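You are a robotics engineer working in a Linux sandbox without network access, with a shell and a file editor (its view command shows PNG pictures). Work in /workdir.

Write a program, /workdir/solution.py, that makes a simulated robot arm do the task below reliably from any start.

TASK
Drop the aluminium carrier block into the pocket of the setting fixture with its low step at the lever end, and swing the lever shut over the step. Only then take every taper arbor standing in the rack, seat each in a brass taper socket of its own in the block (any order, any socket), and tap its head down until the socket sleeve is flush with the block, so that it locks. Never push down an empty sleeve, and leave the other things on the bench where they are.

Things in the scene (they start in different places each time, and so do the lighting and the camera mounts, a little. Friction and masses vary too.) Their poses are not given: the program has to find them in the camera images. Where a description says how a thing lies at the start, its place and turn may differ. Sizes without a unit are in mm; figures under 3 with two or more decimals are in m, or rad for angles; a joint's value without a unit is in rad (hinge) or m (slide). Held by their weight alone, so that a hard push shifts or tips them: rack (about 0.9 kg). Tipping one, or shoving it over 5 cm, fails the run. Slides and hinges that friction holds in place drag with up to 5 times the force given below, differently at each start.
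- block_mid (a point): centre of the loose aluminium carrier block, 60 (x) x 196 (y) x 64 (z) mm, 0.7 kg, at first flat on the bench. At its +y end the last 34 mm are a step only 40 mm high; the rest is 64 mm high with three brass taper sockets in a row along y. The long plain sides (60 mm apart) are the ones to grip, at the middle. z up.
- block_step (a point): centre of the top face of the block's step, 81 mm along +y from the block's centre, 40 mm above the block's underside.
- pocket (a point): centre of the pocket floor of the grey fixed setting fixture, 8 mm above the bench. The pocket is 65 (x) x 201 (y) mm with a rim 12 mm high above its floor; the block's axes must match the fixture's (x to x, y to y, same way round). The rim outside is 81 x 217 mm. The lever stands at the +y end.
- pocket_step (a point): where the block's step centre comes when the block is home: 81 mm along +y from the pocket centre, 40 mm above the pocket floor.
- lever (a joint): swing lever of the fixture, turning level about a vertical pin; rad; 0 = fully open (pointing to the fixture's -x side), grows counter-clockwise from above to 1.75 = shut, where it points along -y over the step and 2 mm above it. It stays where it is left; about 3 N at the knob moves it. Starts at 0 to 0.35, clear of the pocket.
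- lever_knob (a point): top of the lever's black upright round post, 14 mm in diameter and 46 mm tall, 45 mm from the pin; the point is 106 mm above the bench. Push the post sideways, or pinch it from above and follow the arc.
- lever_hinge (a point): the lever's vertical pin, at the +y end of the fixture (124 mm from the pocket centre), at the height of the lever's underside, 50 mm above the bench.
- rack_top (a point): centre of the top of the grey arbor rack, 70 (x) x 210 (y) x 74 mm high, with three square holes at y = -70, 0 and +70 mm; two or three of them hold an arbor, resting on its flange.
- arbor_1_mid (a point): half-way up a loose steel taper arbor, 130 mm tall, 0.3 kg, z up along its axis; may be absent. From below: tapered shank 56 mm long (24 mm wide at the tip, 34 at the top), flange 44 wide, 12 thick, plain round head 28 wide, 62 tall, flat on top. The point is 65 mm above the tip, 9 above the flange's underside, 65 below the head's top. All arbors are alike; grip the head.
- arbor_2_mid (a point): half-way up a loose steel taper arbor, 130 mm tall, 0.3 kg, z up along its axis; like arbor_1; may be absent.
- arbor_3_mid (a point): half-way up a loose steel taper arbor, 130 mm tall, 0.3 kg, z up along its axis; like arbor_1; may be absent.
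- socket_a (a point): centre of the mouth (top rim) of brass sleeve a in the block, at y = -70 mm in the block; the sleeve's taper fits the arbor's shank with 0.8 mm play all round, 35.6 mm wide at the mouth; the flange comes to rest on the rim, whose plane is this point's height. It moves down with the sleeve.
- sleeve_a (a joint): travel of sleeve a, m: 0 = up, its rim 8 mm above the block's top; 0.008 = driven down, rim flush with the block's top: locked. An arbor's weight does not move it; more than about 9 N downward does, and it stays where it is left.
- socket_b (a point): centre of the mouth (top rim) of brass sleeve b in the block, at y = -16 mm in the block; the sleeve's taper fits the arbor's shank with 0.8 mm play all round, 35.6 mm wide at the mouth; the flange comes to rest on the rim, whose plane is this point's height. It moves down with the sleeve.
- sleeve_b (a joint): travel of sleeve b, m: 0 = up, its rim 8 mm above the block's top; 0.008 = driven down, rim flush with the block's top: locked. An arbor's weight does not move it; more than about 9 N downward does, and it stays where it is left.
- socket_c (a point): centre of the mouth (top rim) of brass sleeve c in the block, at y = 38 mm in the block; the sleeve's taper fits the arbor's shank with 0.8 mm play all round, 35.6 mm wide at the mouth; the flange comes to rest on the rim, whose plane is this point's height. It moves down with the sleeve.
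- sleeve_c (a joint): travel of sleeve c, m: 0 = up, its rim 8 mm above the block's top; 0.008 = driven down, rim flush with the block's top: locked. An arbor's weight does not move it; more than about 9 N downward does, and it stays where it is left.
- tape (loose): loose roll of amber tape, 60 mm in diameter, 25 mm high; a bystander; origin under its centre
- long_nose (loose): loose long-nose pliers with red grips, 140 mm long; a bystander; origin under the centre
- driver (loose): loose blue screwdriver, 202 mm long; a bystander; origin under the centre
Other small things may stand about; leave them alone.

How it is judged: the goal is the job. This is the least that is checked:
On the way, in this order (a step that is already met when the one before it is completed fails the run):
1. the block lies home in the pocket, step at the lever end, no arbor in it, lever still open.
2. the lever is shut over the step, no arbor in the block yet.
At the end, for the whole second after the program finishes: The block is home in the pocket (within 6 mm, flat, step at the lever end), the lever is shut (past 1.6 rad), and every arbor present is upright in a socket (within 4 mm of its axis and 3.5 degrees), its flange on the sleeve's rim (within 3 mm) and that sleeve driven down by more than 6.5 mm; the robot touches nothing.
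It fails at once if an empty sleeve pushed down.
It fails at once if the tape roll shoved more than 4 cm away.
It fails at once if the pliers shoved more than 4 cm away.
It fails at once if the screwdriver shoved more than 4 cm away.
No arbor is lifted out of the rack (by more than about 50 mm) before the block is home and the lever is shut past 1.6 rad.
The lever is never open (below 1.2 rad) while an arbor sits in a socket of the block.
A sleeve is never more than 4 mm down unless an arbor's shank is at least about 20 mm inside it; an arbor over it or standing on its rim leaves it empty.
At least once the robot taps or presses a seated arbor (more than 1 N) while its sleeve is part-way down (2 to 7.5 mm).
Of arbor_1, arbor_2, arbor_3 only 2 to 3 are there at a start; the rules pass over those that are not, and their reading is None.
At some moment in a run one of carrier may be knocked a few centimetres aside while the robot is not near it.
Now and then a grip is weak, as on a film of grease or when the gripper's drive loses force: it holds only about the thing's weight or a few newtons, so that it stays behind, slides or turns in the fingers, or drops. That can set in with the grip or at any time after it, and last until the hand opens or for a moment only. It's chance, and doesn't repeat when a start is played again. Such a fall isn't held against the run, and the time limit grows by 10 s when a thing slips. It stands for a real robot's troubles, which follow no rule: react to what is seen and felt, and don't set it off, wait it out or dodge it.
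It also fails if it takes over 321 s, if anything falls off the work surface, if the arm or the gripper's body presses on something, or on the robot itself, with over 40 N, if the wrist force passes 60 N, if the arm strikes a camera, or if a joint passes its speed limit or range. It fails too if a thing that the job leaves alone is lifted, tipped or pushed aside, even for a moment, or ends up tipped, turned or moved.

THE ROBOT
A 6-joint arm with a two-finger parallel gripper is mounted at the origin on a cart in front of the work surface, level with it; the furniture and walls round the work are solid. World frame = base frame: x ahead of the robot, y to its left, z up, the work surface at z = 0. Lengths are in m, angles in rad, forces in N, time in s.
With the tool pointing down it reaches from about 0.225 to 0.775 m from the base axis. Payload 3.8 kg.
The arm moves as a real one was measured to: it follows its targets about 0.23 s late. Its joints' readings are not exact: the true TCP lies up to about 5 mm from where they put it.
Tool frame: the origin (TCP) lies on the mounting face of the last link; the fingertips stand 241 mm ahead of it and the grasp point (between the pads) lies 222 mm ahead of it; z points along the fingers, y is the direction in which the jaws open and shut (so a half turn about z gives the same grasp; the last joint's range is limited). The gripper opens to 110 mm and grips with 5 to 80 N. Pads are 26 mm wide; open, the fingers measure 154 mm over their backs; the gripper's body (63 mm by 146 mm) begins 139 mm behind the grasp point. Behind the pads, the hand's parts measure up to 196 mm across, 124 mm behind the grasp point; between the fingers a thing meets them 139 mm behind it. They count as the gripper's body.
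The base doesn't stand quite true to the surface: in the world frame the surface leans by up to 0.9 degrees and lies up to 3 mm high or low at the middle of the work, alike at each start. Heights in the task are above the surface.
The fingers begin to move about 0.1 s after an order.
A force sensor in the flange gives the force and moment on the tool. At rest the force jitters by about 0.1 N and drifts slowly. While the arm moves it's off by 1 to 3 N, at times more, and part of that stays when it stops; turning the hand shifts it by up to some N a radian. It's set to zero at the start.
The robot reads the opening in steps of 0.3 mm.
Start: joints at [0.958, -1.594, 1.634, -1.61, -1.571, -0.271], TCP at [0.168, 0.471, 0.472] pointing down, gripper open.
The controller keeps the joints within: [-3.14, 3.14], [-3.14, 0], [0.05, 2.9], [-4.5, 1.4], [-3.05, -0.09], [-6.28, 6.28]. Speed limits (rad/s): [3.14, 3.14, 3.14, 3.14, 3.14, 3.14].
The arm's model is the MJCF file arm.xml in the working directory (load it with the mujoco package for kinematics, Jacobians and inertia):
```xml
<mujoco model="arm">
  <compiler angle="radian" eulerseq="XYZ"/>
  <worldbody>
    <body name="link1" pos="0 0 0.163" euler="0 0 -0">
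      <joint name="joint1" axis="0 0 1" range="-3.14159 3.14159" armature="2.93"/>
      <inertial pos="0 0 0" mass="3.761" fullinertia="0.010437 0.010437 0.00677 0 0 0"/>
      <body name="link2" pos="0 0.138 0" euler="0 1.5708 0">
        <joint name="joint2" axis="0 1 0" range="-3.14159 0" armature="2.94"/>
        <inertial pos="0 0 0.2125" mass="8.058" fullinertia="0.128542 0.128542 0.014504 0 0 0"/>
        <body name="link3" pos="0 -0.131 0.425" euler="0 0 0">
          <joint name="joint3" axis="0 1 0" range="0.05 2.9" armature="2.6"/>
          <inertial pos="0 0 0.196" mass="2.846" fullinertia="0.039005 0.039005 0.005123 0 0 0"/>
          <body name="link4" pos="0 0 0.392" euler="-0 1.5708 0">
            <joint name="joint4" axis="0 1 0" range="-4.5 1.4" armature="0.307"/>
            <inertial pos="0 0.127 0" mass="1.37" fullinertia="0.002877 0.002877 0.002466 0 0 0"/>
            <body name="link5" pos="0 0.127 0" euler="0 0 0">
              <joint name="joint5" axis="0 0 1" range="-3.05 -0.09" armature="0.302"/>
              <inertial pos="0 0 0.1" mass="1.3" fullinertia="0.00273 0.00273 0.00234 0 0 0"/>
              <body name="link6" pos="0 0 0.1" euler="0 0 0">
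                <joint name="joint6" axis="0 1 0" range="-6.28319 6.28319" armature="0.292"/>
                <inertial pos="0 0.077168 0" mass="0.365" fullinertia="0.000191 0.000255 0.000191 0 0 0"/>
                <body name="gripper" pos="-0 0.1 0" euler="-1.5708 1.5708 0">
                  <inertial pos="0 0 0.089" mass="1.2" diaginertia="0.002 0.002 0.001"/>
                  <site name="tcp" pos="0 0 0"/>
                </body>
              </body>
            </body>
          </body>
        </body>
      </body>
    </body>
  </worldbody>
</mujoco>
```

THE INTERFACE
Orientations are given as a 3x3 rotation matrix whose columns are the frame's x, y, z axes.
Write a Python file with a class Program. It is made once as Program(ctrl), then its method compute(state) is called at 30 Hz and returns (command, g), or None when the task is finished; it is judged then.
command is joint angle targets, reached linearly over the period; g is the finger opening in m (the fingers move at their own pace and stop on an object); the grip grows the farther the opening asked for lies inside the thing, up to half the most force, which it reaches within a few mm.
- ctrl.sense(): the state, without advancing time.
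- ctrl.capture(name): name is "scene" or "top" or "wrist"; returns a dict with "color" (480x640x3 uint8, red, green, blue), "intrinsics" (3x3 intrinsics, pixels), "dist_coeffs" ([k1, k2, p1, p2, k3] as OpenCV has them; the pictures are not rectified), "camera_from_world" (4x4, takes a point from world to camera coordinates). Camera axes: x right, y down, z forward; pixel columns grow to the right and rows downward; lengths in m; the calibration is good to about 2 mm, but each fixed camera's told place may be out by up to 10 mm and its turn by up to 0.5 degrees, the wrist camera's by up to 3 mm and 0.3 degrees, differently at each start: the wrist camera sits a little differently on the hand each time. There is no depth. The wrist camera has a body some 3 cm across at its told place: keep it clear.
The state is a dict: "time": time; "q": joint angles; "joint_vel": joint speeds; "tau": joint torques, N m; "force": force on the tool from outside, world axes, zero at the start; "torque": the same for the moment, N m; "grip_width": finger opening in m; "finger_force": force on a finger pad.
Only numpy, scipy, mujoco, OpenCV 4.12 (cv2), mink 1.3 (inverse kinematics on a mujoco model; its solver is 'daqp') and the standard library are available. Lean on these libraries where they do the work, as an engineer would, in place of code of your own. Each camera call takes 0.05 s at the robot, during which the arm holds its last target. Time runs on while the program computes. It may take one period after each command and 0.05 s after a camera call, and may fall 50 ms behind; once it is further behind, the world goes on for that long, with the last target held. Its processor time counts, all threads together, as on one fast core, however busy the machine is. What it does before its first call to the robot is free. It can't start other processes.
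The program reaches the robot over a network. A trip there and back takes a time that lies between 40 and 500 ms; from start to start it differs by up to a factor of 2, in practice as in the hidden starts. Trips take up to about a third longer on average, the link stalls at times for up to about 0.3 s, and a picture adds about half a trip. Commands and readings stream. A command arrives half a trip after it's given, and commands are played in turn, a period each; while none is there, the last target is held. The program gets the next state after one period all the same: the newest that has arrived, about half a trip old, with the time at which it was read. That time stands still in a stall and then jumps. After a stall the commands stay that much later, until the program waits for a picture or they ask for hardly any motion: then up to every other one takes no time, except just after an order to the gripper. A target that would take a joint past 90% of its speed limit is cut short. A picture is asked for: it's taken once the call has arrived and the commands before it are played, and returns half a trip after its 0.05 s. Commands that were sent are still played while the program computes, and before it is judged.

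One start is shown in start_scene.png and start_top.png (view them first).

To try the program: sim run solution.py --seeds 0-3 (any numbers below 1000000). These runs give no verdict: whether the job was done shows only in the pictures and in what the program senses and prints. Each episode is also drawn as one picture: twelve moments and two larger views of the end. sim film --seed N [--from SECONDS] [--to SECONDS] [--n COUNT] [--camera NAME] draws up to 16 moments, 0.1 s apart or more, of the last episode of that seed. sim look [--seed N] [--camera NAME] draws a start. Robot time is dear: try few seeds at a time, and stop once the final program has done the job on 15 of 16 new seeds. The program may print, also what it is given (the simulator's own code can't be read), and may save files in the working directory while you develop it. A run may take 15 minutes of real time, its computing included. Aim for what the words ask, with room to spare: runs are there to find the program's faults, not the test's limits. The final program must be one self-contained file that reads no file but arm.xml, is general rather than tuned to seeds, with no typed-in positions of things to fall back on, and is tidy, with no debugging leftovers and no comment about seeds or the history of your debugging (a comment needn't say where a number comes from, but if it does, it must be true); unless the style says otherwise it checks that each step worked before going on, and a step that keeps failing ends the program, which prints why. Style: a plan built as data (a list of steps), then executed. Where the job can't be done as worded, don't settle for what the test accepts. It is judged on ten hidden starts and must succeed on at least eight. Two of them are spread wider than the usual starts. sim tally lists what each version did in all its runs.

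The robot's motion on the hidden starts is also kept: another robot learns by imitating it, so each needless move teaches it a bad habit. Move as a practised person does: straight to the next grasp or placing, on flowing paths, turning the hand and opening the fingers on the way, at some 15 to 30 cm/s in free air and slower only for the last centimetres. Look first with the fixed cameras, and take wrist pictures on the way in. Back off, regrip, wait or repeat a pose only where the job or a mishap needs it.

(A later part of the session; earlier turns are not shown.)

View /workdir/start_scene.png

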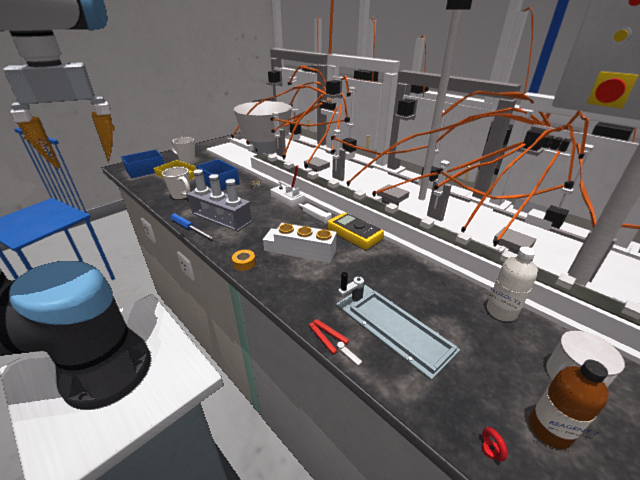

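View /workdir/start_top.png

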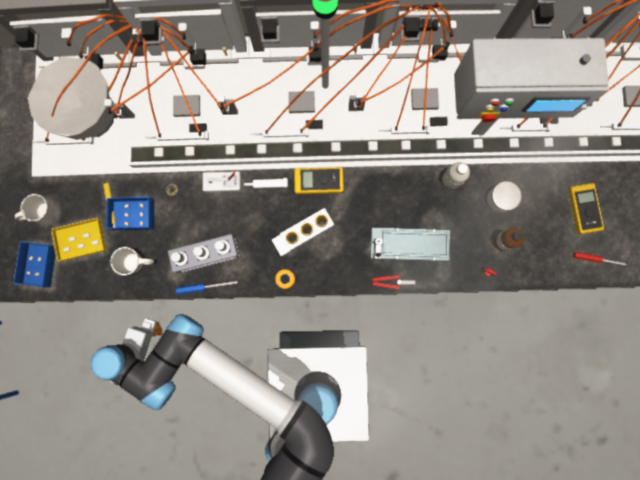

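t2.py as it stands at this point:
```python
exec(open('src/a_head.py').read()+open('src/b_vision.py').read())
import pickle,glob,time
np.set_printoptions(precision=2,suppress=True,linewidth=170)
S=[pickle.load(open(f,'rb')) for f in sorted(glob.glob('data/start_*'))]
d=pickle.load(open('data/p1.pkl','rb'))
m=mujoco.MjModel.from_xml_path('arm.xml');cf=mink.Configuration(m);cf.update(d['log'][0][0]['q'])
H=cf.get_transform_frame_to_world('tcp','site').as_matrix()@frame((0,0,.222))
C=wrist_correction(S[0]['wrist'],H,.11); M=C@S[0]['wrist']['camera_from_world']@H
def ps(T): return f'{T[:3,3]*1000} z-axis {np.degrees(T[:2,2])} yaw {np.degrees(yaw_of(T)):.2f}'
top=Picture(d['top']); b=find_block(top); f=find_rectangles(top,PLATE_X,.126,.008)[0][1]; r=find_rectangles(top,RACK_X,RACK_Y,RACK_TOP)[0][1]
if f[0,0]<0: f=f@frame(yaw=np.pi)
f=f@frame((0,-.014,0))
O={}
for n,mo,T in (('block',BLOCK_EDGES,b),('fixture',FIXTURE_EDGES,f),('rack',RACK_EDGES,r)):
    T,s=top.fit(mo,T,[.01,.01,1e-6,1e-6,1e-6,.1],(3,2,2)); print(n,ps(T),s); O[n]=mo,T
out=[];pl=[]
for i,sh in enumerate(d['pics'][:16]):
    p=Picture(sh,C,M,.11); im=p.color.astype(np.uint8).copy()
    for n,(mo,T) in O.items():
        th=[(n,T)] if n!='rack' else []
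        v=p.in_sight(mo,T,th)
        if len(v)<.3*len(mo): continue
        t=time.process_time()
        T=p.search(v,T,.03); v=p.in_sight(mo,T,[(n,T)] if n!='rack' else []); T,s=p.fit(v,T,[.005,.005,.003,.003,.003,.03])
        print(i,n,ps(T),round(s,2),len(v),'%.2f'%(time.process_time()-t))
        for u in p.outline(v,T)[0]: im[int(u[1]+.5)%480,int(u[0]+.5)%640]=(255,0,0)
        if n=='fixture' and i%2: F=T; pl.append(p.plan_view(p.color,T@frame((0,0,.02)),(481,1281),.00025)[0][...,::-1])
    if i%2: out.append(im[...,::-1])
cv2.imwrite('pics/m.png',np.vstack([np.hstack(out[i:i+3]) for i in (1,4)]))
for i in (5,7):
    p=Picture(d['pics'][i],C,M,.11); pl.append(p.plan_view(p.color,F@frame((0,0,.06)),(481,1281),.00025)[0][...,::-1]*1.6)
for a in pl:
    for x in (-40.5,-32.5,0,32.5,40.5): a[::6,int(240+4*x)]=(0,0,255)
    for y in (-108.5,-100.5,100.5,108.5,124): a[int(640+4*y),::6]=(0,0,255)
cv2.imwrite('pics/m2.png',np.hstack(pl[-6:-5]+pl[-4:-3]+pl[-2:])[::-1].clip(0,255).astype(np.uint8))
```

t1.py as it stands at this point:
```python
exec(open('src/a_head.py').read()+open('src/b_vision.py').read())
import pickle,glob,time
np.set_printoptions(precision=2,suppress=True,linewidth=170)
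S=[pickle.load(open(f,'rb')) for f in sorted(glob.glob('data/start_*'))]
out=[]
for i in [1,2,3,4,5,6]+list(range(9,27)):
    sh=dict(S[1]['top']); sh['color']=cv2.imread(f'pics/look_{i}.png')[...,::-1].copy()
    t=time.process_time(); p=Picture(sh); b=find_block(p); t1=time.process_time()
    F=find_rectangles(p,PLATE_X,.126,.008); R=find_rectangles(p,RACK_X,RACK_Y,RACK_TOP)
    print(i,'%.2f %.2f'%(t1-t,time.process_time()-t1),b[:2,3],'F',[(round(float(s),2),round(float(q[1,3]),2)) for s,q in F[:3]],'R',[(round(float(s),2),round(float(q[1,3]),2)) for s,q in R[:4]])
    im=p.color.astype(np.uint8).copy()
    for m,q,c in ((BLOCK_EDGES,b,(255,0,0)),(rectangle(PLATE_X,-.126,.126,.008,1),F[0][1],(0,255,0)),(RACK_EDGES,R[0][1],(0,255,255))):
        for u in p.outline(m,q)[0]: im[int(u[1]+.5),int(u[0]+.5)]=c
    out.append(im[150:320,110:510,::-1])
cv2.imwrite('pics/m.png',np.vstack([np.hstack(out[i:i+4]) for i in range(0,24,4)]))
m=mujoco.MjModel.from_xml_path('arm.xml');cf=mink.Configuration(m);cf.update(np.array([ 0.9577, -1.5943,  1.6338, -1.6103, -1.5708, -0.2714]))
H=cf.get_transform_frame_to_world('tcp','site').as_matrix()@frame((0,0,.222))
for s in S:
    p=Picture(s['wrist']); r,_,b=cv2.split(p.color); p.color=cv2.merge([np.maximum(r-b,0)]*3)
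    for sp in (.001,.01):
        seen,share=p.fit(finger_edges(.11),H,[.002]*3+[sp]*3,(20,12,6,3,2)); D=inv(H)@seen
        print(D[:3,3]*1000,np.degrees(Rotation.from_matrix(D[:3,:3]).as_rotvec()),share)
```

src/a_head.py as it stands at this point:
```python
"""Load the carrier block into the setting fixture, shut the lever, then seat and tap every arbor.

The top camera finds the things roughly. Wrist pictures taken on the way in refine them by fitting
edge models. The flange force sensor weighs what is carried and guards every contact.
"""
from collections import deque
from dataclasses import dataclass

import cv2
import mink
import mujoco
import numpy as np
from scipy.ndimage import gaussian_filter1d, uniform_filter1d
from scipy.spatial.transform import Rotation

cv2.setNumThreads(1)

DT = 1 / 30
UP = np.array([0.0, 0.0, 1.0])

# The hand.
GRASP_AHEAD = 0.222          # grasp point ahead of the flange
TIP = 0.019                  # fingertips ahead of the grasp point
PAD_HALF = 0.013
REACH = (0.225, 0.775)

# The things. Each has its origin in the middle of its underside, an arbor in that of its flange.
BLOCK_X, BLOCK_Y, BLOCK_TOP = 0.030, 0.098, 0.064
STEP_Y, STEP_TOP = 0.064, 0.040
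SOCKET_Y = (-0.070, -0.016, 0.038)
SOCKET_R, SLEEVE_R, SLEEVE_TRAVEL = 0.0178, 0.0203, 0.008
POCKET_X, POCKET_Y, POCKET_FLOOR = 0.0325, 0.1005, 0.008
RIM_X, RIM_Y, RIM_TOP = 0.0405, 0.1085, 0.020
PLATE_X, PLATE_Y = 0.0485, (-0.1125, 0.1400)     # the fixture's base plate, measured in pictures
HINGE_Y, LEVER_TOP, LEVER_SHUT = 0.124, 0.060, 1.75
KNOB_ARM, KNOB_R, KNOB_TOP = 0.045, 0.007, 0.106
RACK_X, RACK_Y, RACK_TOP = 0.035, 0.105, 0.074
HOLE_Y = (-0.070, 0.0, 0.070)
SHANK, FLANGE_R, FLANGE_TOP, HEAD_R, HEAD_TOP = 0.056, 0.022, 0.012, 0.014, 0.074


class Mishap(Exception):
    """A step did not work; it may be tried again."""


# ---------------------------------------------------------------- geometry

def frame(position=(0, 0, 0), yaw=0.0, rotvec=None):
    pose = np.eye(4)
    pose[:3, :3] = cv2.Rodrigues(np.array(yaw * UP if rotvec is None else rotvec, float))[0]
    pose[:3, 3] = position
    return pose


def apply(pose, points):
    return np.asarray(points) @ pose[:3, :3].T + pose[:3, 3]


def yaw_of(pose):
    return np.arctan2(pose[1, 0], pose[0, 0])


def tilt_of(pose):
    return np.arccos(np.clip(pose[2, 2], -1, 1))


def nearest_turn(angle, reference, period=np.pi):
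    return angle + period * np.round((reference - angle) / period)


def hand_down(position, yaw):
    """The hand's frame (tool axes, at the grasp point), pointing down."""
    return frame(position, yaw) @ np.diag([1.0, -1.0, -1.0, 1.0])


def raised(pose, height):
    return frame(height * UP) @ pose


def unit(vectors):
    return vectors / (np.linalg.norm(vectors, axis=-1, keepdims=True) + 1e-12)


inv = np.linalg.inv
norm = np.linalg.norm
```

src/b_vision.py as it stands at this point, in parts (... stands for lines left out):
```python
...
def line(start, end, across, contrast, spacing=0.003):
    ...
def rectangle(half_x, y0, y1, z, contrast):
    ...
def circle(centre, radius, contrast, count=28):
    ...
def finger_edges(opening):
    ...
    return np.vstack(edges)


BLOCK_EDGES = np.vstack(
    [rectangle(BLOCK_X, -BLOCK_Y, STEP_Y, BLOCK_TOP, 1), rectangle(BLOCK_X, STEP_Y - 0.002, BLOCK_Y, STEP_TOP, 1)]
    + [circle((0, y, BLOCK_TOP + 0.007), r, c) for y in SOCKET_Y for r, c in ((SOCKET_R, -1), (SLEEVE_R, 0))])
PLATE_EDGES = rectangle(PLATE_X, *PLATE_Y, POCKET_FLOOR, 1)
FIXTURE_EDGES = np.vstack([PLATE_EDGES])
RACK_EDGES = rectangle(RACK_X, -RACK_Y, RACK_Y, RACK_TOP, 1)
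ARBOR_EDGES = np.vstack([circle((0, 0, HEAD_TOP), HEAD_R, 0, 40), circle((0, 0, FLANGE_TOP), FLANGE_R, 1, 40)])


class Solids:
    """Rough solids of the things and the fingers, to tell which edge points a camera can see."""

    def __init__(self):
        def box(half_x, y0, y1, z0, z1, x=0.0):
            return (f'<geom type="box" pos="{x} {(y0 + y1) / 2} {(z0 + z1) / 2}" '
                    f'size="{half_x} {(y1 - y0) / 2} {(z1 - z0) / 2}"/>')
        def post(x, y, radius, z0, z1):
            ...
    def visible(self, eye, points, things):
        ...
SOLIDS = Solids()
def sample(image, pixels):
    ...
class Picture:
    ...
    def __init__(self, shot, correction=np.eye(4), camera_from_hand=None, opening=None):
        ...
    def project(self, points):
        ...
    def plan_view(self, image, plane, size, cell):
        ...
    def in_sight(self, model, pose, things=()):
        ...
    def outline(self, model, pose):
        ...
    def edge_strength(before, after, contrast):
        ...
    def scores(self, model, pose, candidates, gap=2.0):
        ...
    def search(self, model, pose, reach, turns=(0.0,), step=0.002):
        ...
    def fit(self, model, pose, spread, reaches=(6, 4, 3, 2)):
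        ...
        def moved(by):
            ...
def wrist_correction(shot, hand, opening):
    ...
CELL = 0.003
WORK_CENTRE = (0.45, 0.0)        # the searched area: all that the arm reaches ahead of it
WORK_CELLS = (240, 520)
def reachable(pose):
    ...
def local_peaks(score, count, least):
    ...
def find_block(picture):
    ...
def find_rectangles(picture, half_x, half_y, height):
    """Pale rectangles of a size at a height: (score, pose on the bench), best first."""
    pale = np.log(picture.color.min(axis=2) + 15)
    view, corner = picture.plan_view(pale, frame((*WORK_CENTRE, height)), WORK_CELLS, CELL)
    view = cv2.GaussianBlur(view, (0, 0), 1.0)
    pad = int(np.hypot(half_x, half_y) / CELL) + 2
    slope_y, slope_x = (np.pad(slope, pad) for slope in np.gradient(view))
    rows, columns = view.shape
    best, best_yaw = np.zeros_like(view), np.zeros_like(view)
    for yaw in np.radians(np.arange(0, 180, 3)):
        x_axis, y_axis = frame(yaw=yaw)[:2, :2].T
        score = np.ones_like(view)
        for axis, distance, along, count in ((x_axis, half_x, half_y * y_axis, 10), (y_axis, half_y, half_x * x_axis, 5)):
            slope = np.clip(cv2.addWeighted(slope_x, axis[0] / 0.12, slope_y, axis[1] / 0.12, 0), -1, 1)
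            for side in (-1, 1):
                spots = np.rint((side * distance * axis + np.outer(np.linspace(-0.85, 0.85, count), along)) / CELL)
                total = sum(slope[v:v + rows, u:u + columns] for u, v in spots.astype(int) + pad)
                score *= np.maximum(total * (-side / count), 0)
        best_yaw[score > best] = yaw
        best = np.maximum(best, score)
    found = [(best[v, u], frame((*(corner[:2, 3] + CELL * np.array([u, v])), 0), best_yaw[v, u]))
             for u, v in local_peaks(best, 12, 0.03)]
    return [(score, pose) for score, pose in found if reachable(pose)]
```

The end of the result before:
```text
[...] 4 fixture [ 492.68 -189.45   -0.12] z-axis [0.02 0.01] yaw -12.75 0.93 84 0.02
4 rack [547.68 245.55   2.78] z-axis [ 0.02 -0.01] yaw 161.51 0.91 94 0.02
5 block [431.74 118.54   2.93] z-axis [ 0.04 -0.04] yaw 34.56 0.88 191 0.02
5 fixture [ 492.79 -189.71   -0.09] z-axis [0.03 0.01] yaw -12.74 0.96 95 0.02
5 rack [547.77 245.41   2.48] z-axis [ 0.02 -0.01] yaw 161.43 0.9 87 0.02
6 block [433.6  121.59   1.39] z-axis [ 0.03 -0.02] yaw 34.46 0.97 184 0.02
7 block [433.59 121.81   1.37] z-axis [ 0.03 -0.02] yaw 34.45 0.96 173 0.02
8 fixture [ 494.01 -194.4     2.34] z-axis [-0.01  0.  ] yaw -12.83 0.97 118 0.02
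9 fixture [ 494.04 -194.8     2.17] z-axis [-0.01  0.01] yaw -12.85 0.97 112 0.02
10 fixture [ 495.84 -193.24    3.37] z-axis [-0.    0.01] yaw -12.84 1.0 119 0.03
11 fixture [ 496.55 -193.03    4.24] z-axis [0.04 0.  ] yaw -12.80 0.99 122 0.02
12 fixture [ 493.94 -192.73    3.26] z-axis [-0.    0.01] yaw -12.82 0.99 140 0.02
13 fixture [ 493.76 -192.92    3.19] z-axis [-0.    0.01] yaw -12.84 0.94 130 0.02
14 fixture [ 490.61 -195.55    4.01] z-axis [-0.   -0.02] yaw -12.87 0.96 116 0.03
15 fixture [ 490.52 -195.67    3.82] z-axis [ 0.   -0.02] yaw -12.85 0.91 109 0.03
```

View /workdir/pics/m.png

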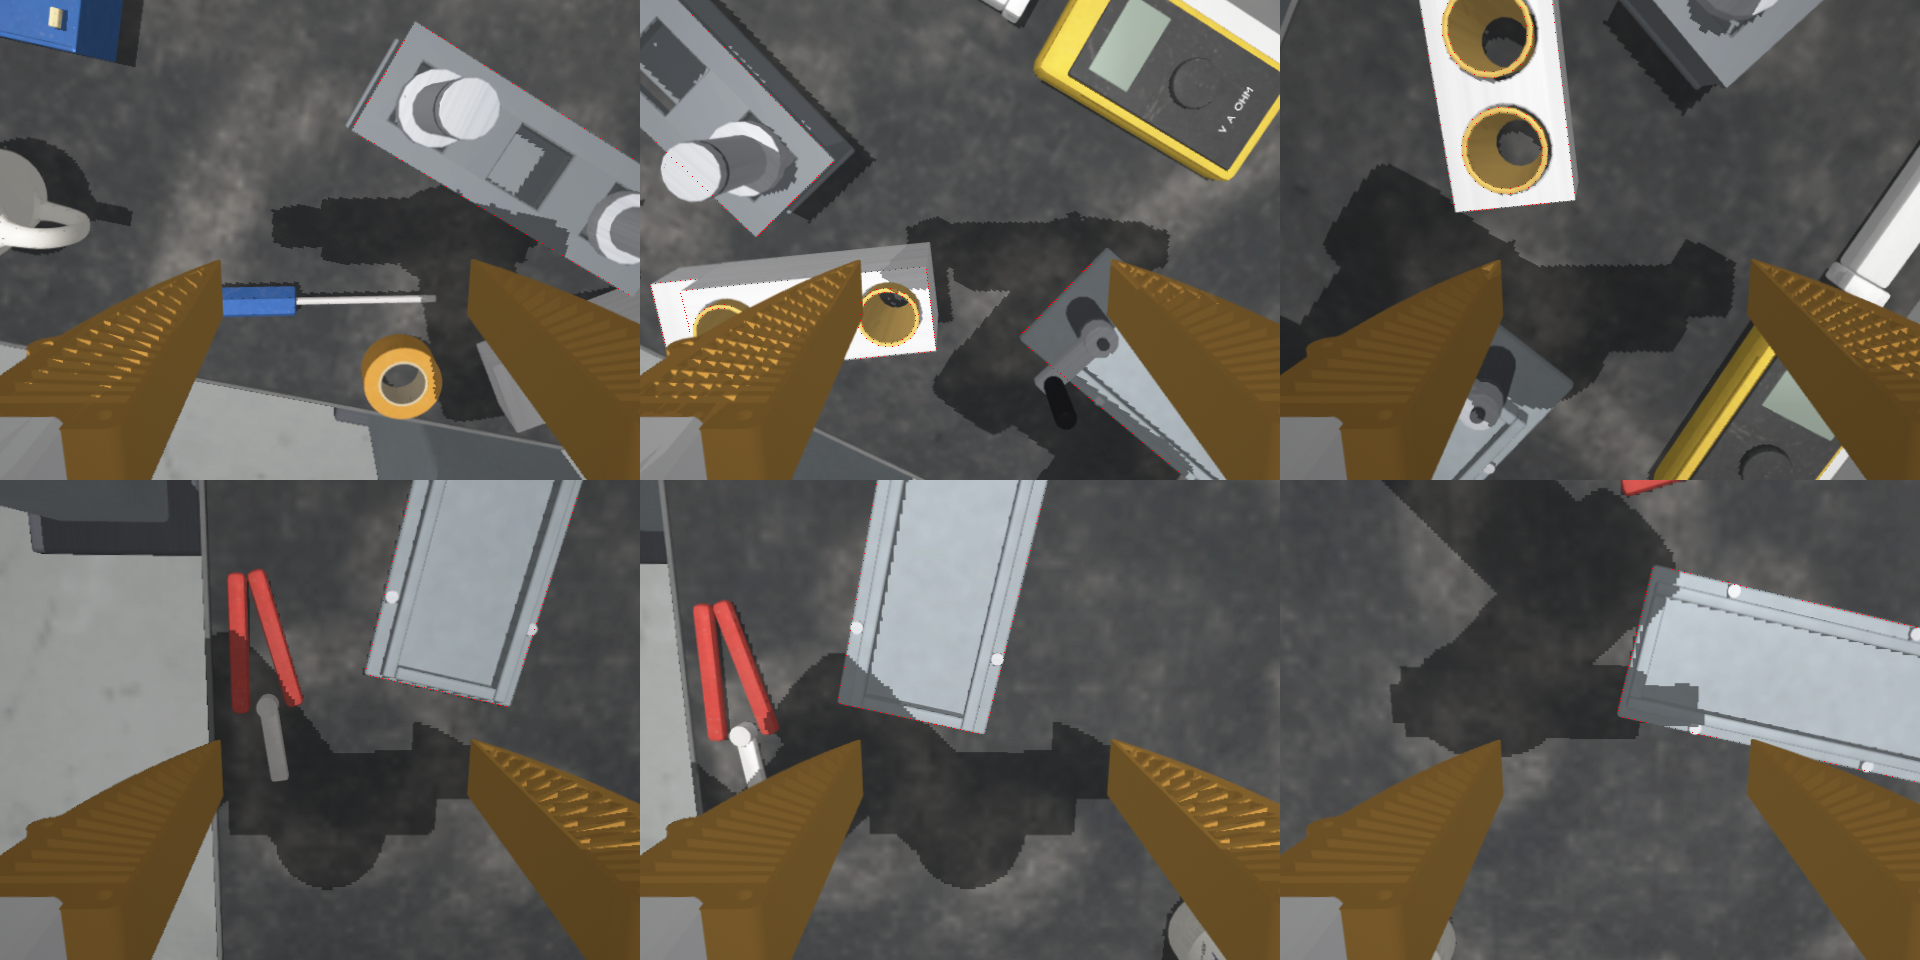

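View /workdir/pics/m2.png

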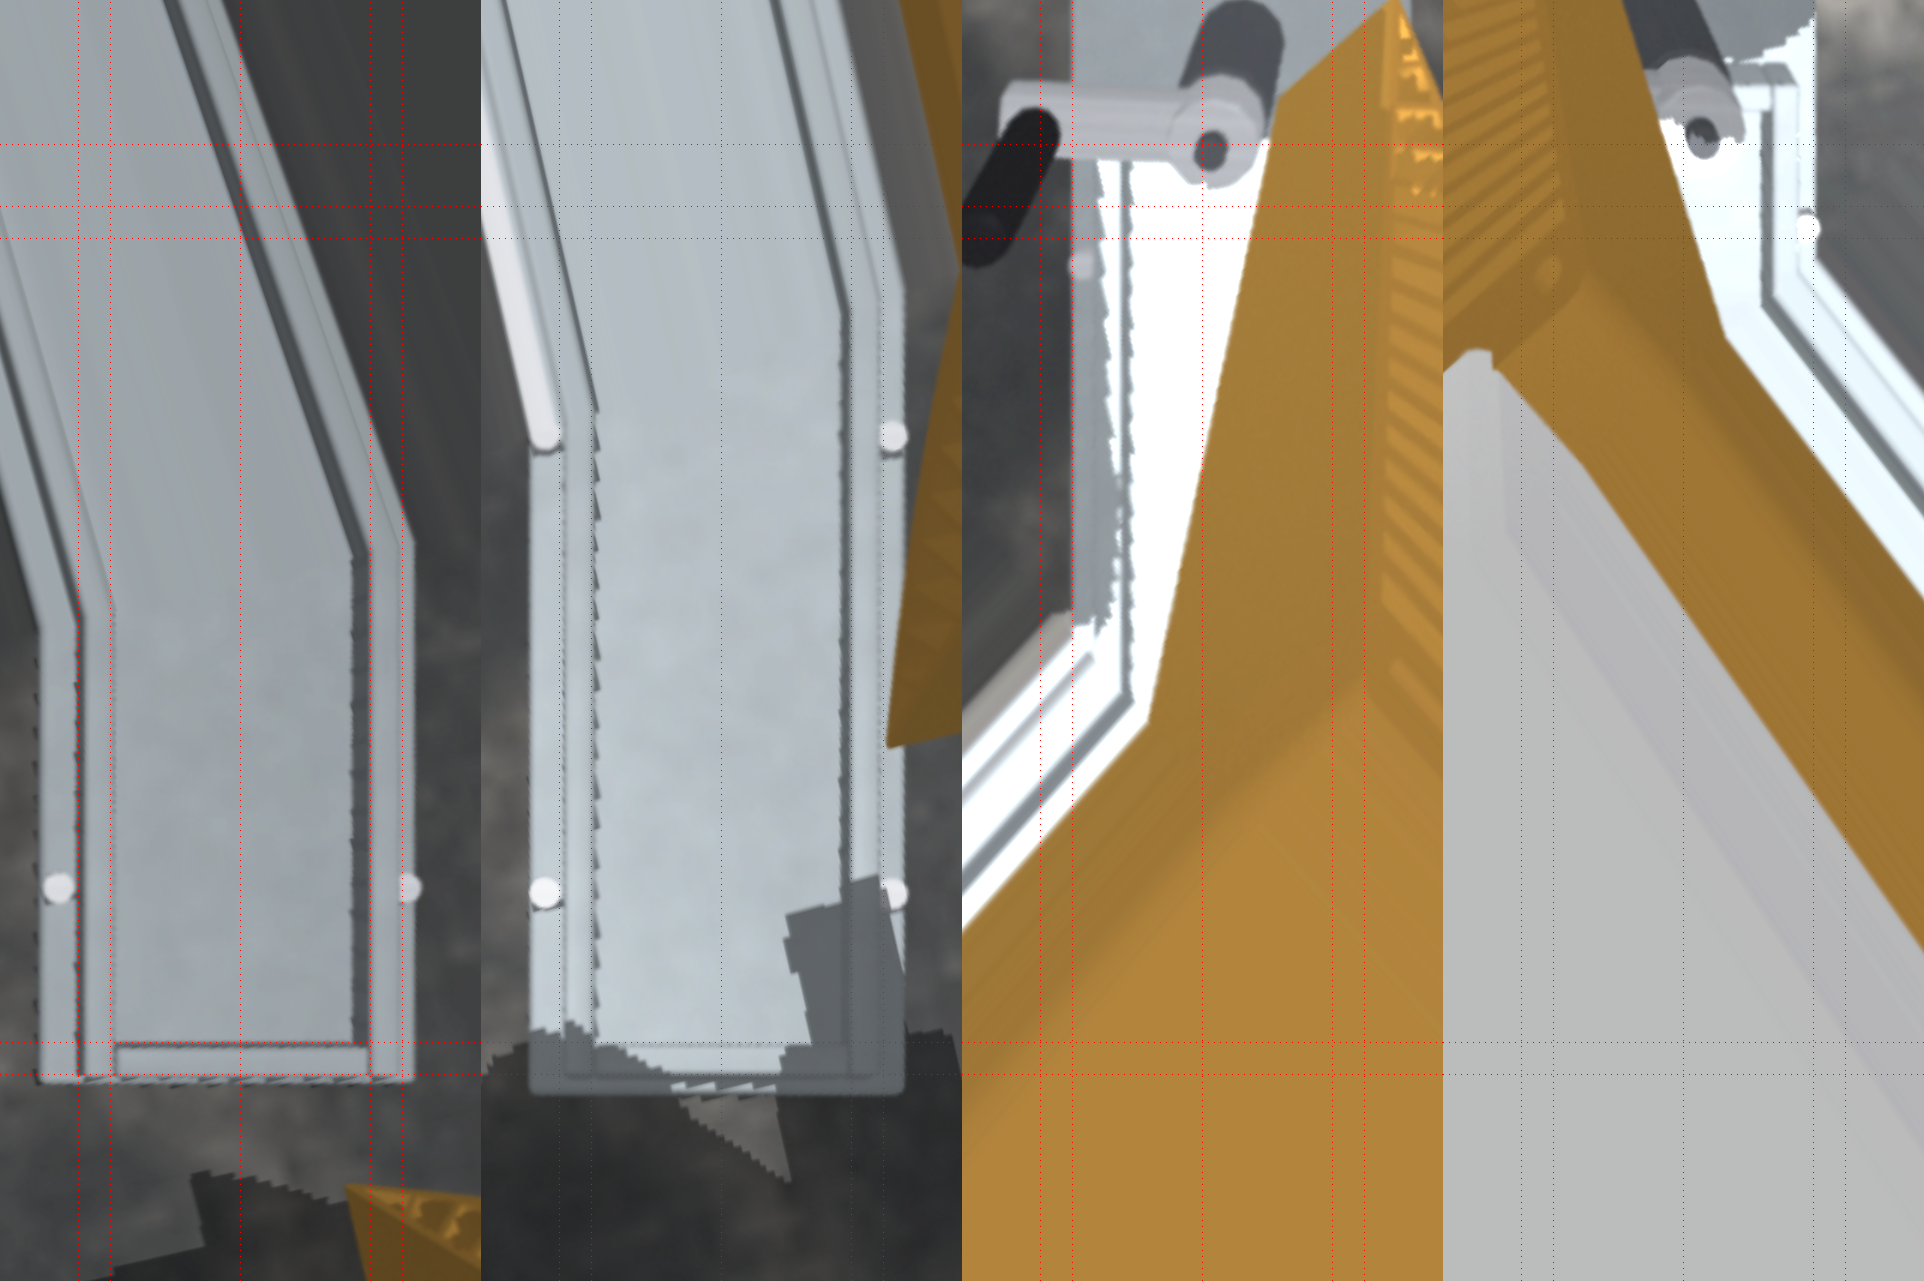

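```bash
cd /workdir; sed -n '1,14p' t2.py > t3.py; cat >> t3.py <<'E'
for useC in (1,):
 for px in (.0485,.049,.0495,.05,.0505):
  mo=rectangle(px,-.1125,.14,.008,1); print(px)
  for i in (5,9,11,13,15):
    p=Picture(d['pics'][i],C,M,.11); T=O['fixture'][1]
    v=p.in_sight(mo,T,[('fixture',T)]); T=p.search(v,T,.03); v=p.in_sight(mo,T,[('fixture',T)]); T,s=p.fit(v,T,[.005,.005,.005,.02,.02,.03]); print('  ',i,ps(T),round(s,2))
for i in (4,5,6,7):
    p=Picture(d['pics'][i],C,M,.11); mo,T=O['block']
    v=p.in_sight(mo,T,[('block',T)]); T=p.search(v,T,.03); v=p.in_sight(mo,T,[('block',T)]); T,s=p.fit(v,T,[.005,.005,.005,.02,.02,.03]); print('  ',i,ps(T),round(s,2))
a=p.plan_view(p.color,T@frame((0,-.05,.071)),(801,1201),.0001)[0][...,::-1].astype(np.uint8).copy()
for y in SOCKET_Y:
    for r in (SOCKET_R,SLEEVE_R): cv2.circle(a,(400,int(600+(y+.05)*1e4)),int(r*1e4),(0,0,255))
cv2.imwrite('pics/m.png',a)
E
python t3.py
```

View /workdir/pics/m.png

```text
  File "/workdir/t3.py", line 15
    for useC in (1,):
    ^^^
IndentationError: expected an indented block after 'for' statement on line 14
```

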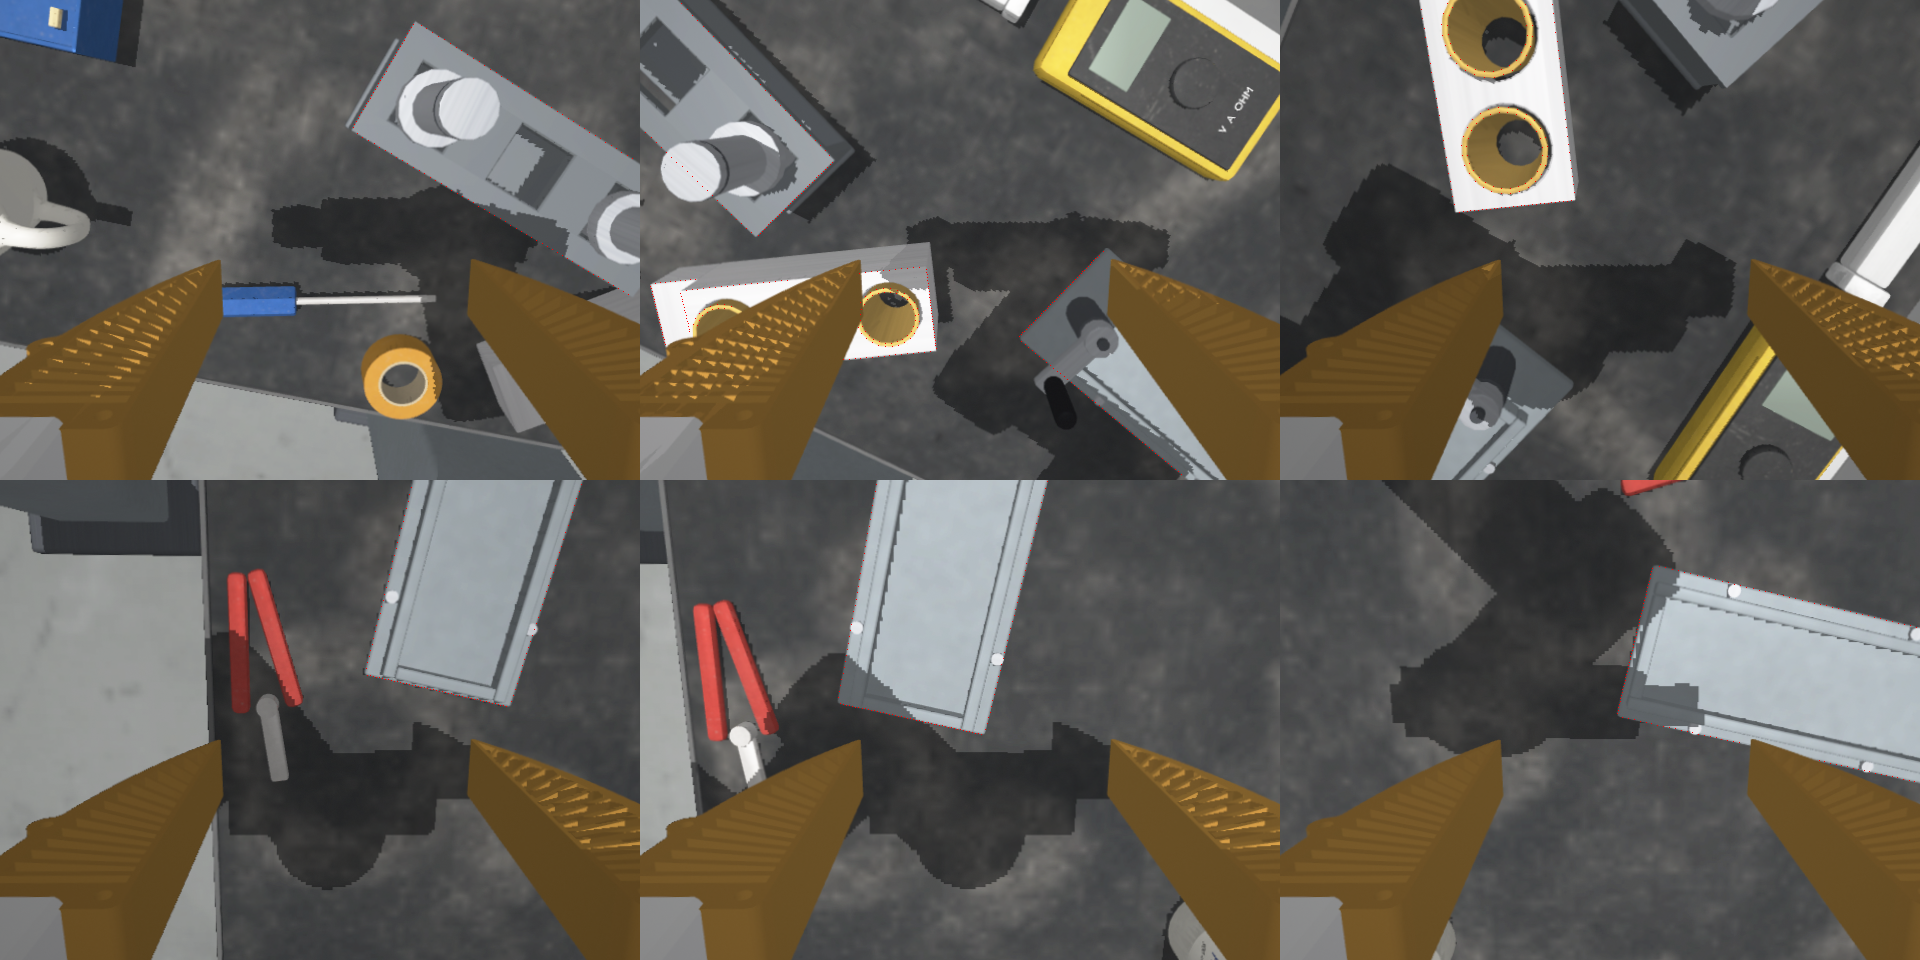

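```bash
cd /workdir; (sed -n '1,15p' t2.py; sed -n '15,$p' t3.py) > t4.py; python t4.py
```

View /workdir/pics/m.png

```text
block [432.64 123.24   0.  ] z-axis [ 0. -0.] yaw 34.31 0.7564766839378239
fixture [ 495.5  -187.22    0.  ] z-axis [-0.  0.] yaw -12.70 0.9954954954954955
rack [548.87 251.31   0.  ] z-axis [-0. -0.] yaw 161.67 0.7471264367816092
0.0485
   5 [ 492.71 -190.03   -0.12] z-axis [0.43 0.21] yaw -12.71 0.95
   9 [ 494.09 -194.84    1.96] z-axis [-0.13  0.12] yaw -12.87 0.97
   11 [ 496.56 -192.98    4.17] z-axis [ 0.98 -0.05] yaw -12.84 0.99
   13 [ 493.75 -192.95    3.29] z-axis [0.05 0.05] yaw -12.85 0.94
   15 [ 490.56 -195.57    4.27] z-axis [ 0.18 -0.41] yaw -12.84 0.91
0.049
   5 [ 493.54 -189.72    0.73] z-axis [0.48 0.08] yaw -12.75 0.93
   9 [ 494.79 -195.44   -1.02] z-axis [0.08 0.05] yaw -12.86 0.98
   11 [ 496.26 -193.85    0.83] z-axis [ 0.97 -0.08] yaw -12.84 1.0
   13 [ 494.11 -192.71    0.  ] z-axis [0.14 0.01] yaw -12.83 0.91
   15 [ 490.81 -194.67    0.89] z-axis [ 0.23 -0.36] yaw -12.85 0.91
0.0495
   5 [ 494.15 -189.67    1.04] z-axis [0.5  0.02] yaw -12.76 0.94
   9 [ 495.48 -196.04   -3.99] z-axis [ 0.3  -0.01] yaw -12.87 0.98
   11 [ 495.95 -194.72   -2.5 ] z-axis [ 0.95 -0.1 ] yaw -12.83 1.0
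   13 [ 494.48 -192.47   -3.29] z-axis [ 0.23 -0.05] yaw -12.82 0.92
   15 [ 491.06 -193.78   -2.32] z-axis [ 0.24 -0.4 ] yaw -12.84 0.9
0.05
   5 [ 493.8  -190.78   -1.09] z-axis [0.35 0.33] yaw -12.67 0.96
   9 [ 496.16 -196.64   -6.89] z-axis [ 0.58 -0.07] yaw -12.87 0.97
   11 [ 495.64 -195.6    -5.83] z-axis [ 0.94 -0.13] yaw -12.83 0.99
   13 [ 494.84 -192.24   -6.54] z-axis [ 0.32 -0.09] yaw -12.82 0.96
   15 [ 491.33 -192.91   -5.52] z-axis [ 0.21 -0.45] yaw -12.85 0.93
0.0505
   5 [ 494.22 -190.94   -1.3 ] z-axis [0.38 0.3 ] yaw -12.69 0.95
   9 [ 496.84 -197.23   -9.8 ] z-axis [ 0.82 -0.13] yaw -12.88 0.96
   11 [ 495.34 -196.46   -9.15] z-axis [ 0.92 -0.14] yaw -12.83 0.99
   13 [ 495.2  -192.02   -9.86] z-axis [ 0.39 -0.07] yaw -12.83 0.94
   15 [ 491.58 -192.01   -8.92] z-axis [ 0.24 -0.43] yaw -12.84 0.93
   4 [431.36 118.58   2.67] z-axis [ 0.16 -0.03] yaw 34.54 0.95
   5 [431.41 118.54   2.62] z-axis [ 0.23 -0.07] yaw 34.50 0.88
   6 [433.42 121.92   1.77] z-axis [ 0.27 -0.29] yaw 34.38 0.97
   7 [433.42 122.17   1.82] z-axis [ 0.24 -0.31] yaw 34.39 0.96
```

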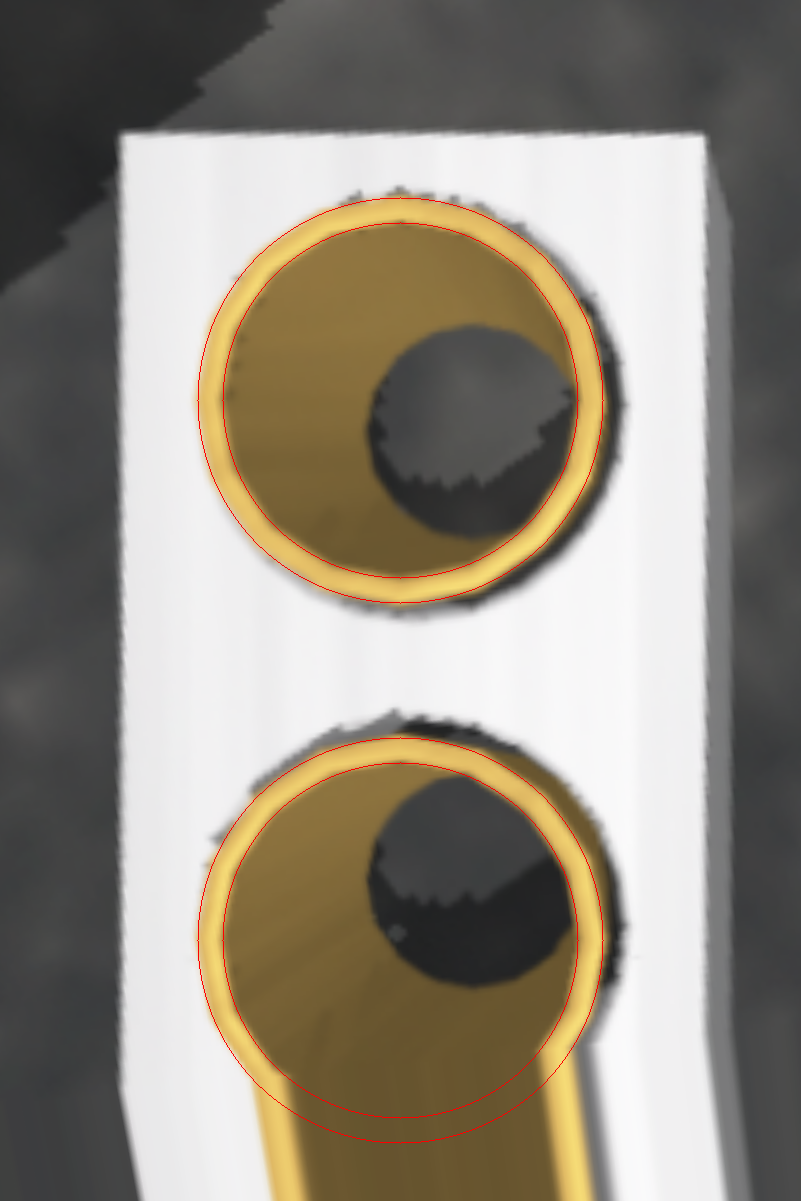

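```bash
cd /workdir; python - <<'E'
import re
s=open('src/a_head.py').read()
s=s.replace("0.0485, (-0.1125, 0.1400)","0.0493, (-0.1130, 0.1405)")
open('src/a_head.py','w').write(s)
s=open('src/b_vision.py').read()
s=s.replace("""            slope = np.clip(cv2.addWeighted(slope_x, axis[0] / 0.12, slope_y, axis[1] / 0.12, 0), -1, 1)
""","""            slope = cv2.addWeighted(slope_x, axis[0] * 1000, slope_y, axis[1] * 1000, 0, dtype=cv2.CV_8S).astype(np.int16)
""").replace("score *= np.maximum(total * (-side / count), 0)","score *= np.maximum(total * np.float32(-side / count / 128), 0)")
s+='''def lever_pose(fixture, angle):
    """The lever's frame: on the bench under the pin, x along the lever."""
    return fixture @ frame((0, HINGE_Y, 0), angle - LEVER_SHUT - np.pi / 2)


def find_lever(picture, fixture, angles):
    """The angle at which a black knob shows best on a bright bar, and their contrast."""
    knob = np.vstack([circle((KNOB_ARM, 0, z), 0.8 * KNOB_R, 0, 8) for z in np.linspace(0.066, 0.098, 5)])[:, :3]
    bar = np.vstack([circle((x, 0, LEVER_TOP), 0.005, 0, 8) for x in (0.014, 0.022, 0.030)])[:, :3]
    grey = np.log(picture.color.max(axis=2) + 10)
    bright, dark = (sample(grey, picture.project(np.array([apply(lever_pose(fixture, a), part) for a in angles]))).mean(1)
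                    for part in (bar, knob))
    best = np.argmax(0.3 * bright - dark)
    return angles[best], (bright - dark)[best]


def find_fixture(picture):
    """The fixture, by its base plate; the lever end is the one where the plate looks less plain."""
    found = find_rectangles(picture, PLATE_X, np.ptp(PLATE_Y) / 2, POCKET_FLOOR)
    if not found:
        raise Mishap("the fixture is not in sight")

    def lever_evidence(pose):
        grey = np.log(picture.color.mean(axis=2) + 10)
        end = picture.plan_view(grey, pose @ frame((-0.012, HINGE_Y - 0.004, POCKET_FLOOR)), (32, 16), 0.002)[0]
        return find_lever(picture, pose, np.linspace(0, 0.35, 8))[1] + 5 * end.std()

    ways = [picture.fit(PLATE_EDGES, found[0][1] @ frame(yaw=turn) @ frame((0, -np.mean(PLATE_Y), 0)), ON_BENCH, (3, 2))[0]
            for turn in (0, np.pi)]
    return max(ways, key=lever_evidence)


def find_rack(picture, others):
    """The rack, by its top face and the arbors on it; others are the poses of things that it is not."""
    def evidence(candidate):
        score, pose = candidate
        arbors = np.array([pose @ frame((0, y, RACK_TOP)) for y in HOLE_Y])
        return score ** 0.25 + np.median(picture.scores(ARBOR_EDGES, arbors[1], arbors, 1.2))

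    found = [(score, picture.fit(RACK_EDGES, pose, ON_BENCH, (3, 2))[0])
             for score, pose in find_rectangles(picture, RACK_X, RACK_Y, RACK_TOP)
             if all(norm(pose[:2, 3] - other[:2, 3]) > 0.06 for other in others)]
    if not found:
        raise Mishap("the rack is not in sight")
    return max(found, key=evidence)[1]


'''
s=s.replace('''class Solids:''','''# How far a pose may be out before a fit: along, then about, the thing's own axes.
ON_BENCH = (0.01, 0.01, 1e-6, 1e-6, 1e-6, 0.1)
STANDING = (0.005, 0.005, 0.003, 0.004, 0.004, 0.03)
UPRIGHT = (0.003, 0.003, 0.0005, 1e-4, 1e-4, 1e-6)


class Solids:''').replace("FIXTURE_EDGES = np.vstack([PLATE_EDGES])\n","").replace("1, 40)])\n\n\n# How","1, 40)])\n\n# How")
open('src/b_vision.py','w').write(s)
E
cat > t5.py <<'E'
src=open('src/a_head.py').read()+open('src/b_vision.py').read()
src=src.replace("        return find_lever(picture, pose, np.l","        print('L %.2f %.2f'%(find_lever(picture, pose, np.linspace(0, 0.35, 8))[1],5*end.std()),'+' if pose[0,0]>0 else '-',end=' ')\n        return find_lever(picture, pose, np.l").replace("    return max(found, key=evidence)","    print('R',np.round([evidence(f) for f in found[:5]],2),np.round([f[1][1,3] for f in found[:5]],2),end=' ')\n    return max(found, key=evidence)")
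exec(src)
import pickle,glob,time
S=[pickle.load(open(f,'rb')) for f in sorted(glob.glob('data/start_*'))]
for i in [1,2,3,4,5,6]+list(range(9,27)):
    sh=dict(S[1]['top']); sh['color']=cv2.imread(f'pics/look_{i}.png')[...,::-1].copy()
    t=time.process_time(); p=Picture(sh); b=find_block(p); f=find_fixture(p); r=find_rack(p,[b,f]); print(i,f[0,0]>0,'%.2f'%(time.process_time()-t))
E
python t5.py
```

```text
L 1.19 1.27 + L 0.57 0.25 - R [1.56 0.8  0.65 0.68] [-0.28 -0.08 -0.18  0.18] 1 True 0.87
L 0.65 0.25 - L 0.75 1.45 + R [1.67 0.81 0.83 0.9  0.84] [ 0.33  0.58  0.57 -0.01 -0.  ] 2 True 0.88
L 1.00 2.22 + L 0.71 0.26 - R [1.5  1.5  0.71 0.57] [-0.37 -0.37  0.56  0.12] 3 True 0.86
L 0.56 0.33 - L 0.76 1.42 + R [1.58 1.58 1.01 0.76 0.78] [0.38 0.38 0.22 0.33 0.59] 4 True 0.88
L 0.48 0.23 - L 1.00 1.78 + R [1.67 0.78 0.6  0.73 0.73] [-0.12  0.57  0.12  0.5   0.56] 5 True 0.88
L 0.65 0.47 - L 0.84 1.60 + R [1.61 1.61 1.62 0.67 0.59] [0.33 0.33 0.33 0.58 0.51] 6 True 0.86
L 0.46 0.31 - L 1.07 1.92 + R [1.71 0.72 0.72] [-0.18  0.57  0.53] 9 True 0.85
L 0.73 1.45 + L 0.27 0.47 - R [1.53 1.53 1.53 1.53 0.71] [0.33 0.33 0.33 0.33 0.58] 10 True 0.88
L 1.14 1.84 + L 0.67 0.47 - R [1.51 0.74 0.68 0.8  0.68] [-0.35  0.56  0.19  0.01  0.19] 11 True 0.89
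L 0.65 0.41 - L 0.68 1.64 + R [1.04 0.7  0.59 0.63] [0.36 0.61 0.14 0.13] 12 True 0.86
L 0.72 0.59 - L 0.78 1.71 + R [1.78 0.85 0.93 0.68 0.75] [0.38 0.41 0.46 0.48 0.59] 13 True 0.90
L 0.55 0.21 - L 1.04 1.55 + R [1.71 0.85 0.59] [-0.27  0.54  0.12] 14 True 0.83
L 0.33 0.21 - L 0.98 1.73 + R [1.68 0.69 0.74] [-0.25  0.57  0.56] 15 True 0.81
L 0.74 1.58 + L 0.64 0.19 - R [1.74 0.9  0.79 0.83 0.72] [-0.14  0.17  0.15  0.19  0.59] 16 True 0.91
L 0.50 0.49 - L 0.77 1.44 + R [1.65 0.78 0.78 0.67 0.69] [0.32 0.21 0.11 0.57 0.2 ] 17 True 0.92
L 0.64 0.37 - L 0.90 1.95 + R [1.6  1.6  0.73 0.84 0.72] [-0.33 -0.33  0.56 -0.18 -0.46] 18 True 0.89
L 0.50 0.44 - L 0.93 1.49 + R [1.68 0.72 0.73 0.87 0.7 ] [0.32 0.59 0.29 0.17 0.51] 19 True 0.88
L 0.39 0.21 - L 0.95 2.07 + R [1.5  0.76 0.64 0.64 0.85] [-0.21  0.56  0.11 -0.1  -0.06] 20 True 0.90
L 0.27 0.14 - L 0.92 1.71 + R [1.74 0.64 0.69 0.78] [-0.32  0.13  0.57  0.05] 21 True 0.88
L 1.07 1.40 + L 0.44 0.81 - R [1.28 0.65 0.73 0.86 0.84] [-0.21 -0.03  0.57 -0.12  0.03] 22 True 0.90
L 0.61 0.60 - L 0.70 1.65 + R [1.69 0.69 0.64 0.68 0.54] [ 0.38  0.27  0.6  -0.57  0.13] 23 True 0.90
L 1.03 2.13 + L 0.61 0.25 - R [1.61 0.76 0.6  0.83 0.7 ] [-0.28  0.57  0.11  0.32  0.09] 24 True 0.91
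L 0.36 0.20 - L 0.64 1.51 + R [1.71 0.6  0.7  0.61] [ 0.33  0.13 -0.58  0.27] 25 True 0.85
L 1.12 1.98 + L 0.46 0.32 - R [1.53 0.87 0.65 0.75 0.72] [-0.33  0.57 -0.44  0.08  0.54] 26 True 0.88
```

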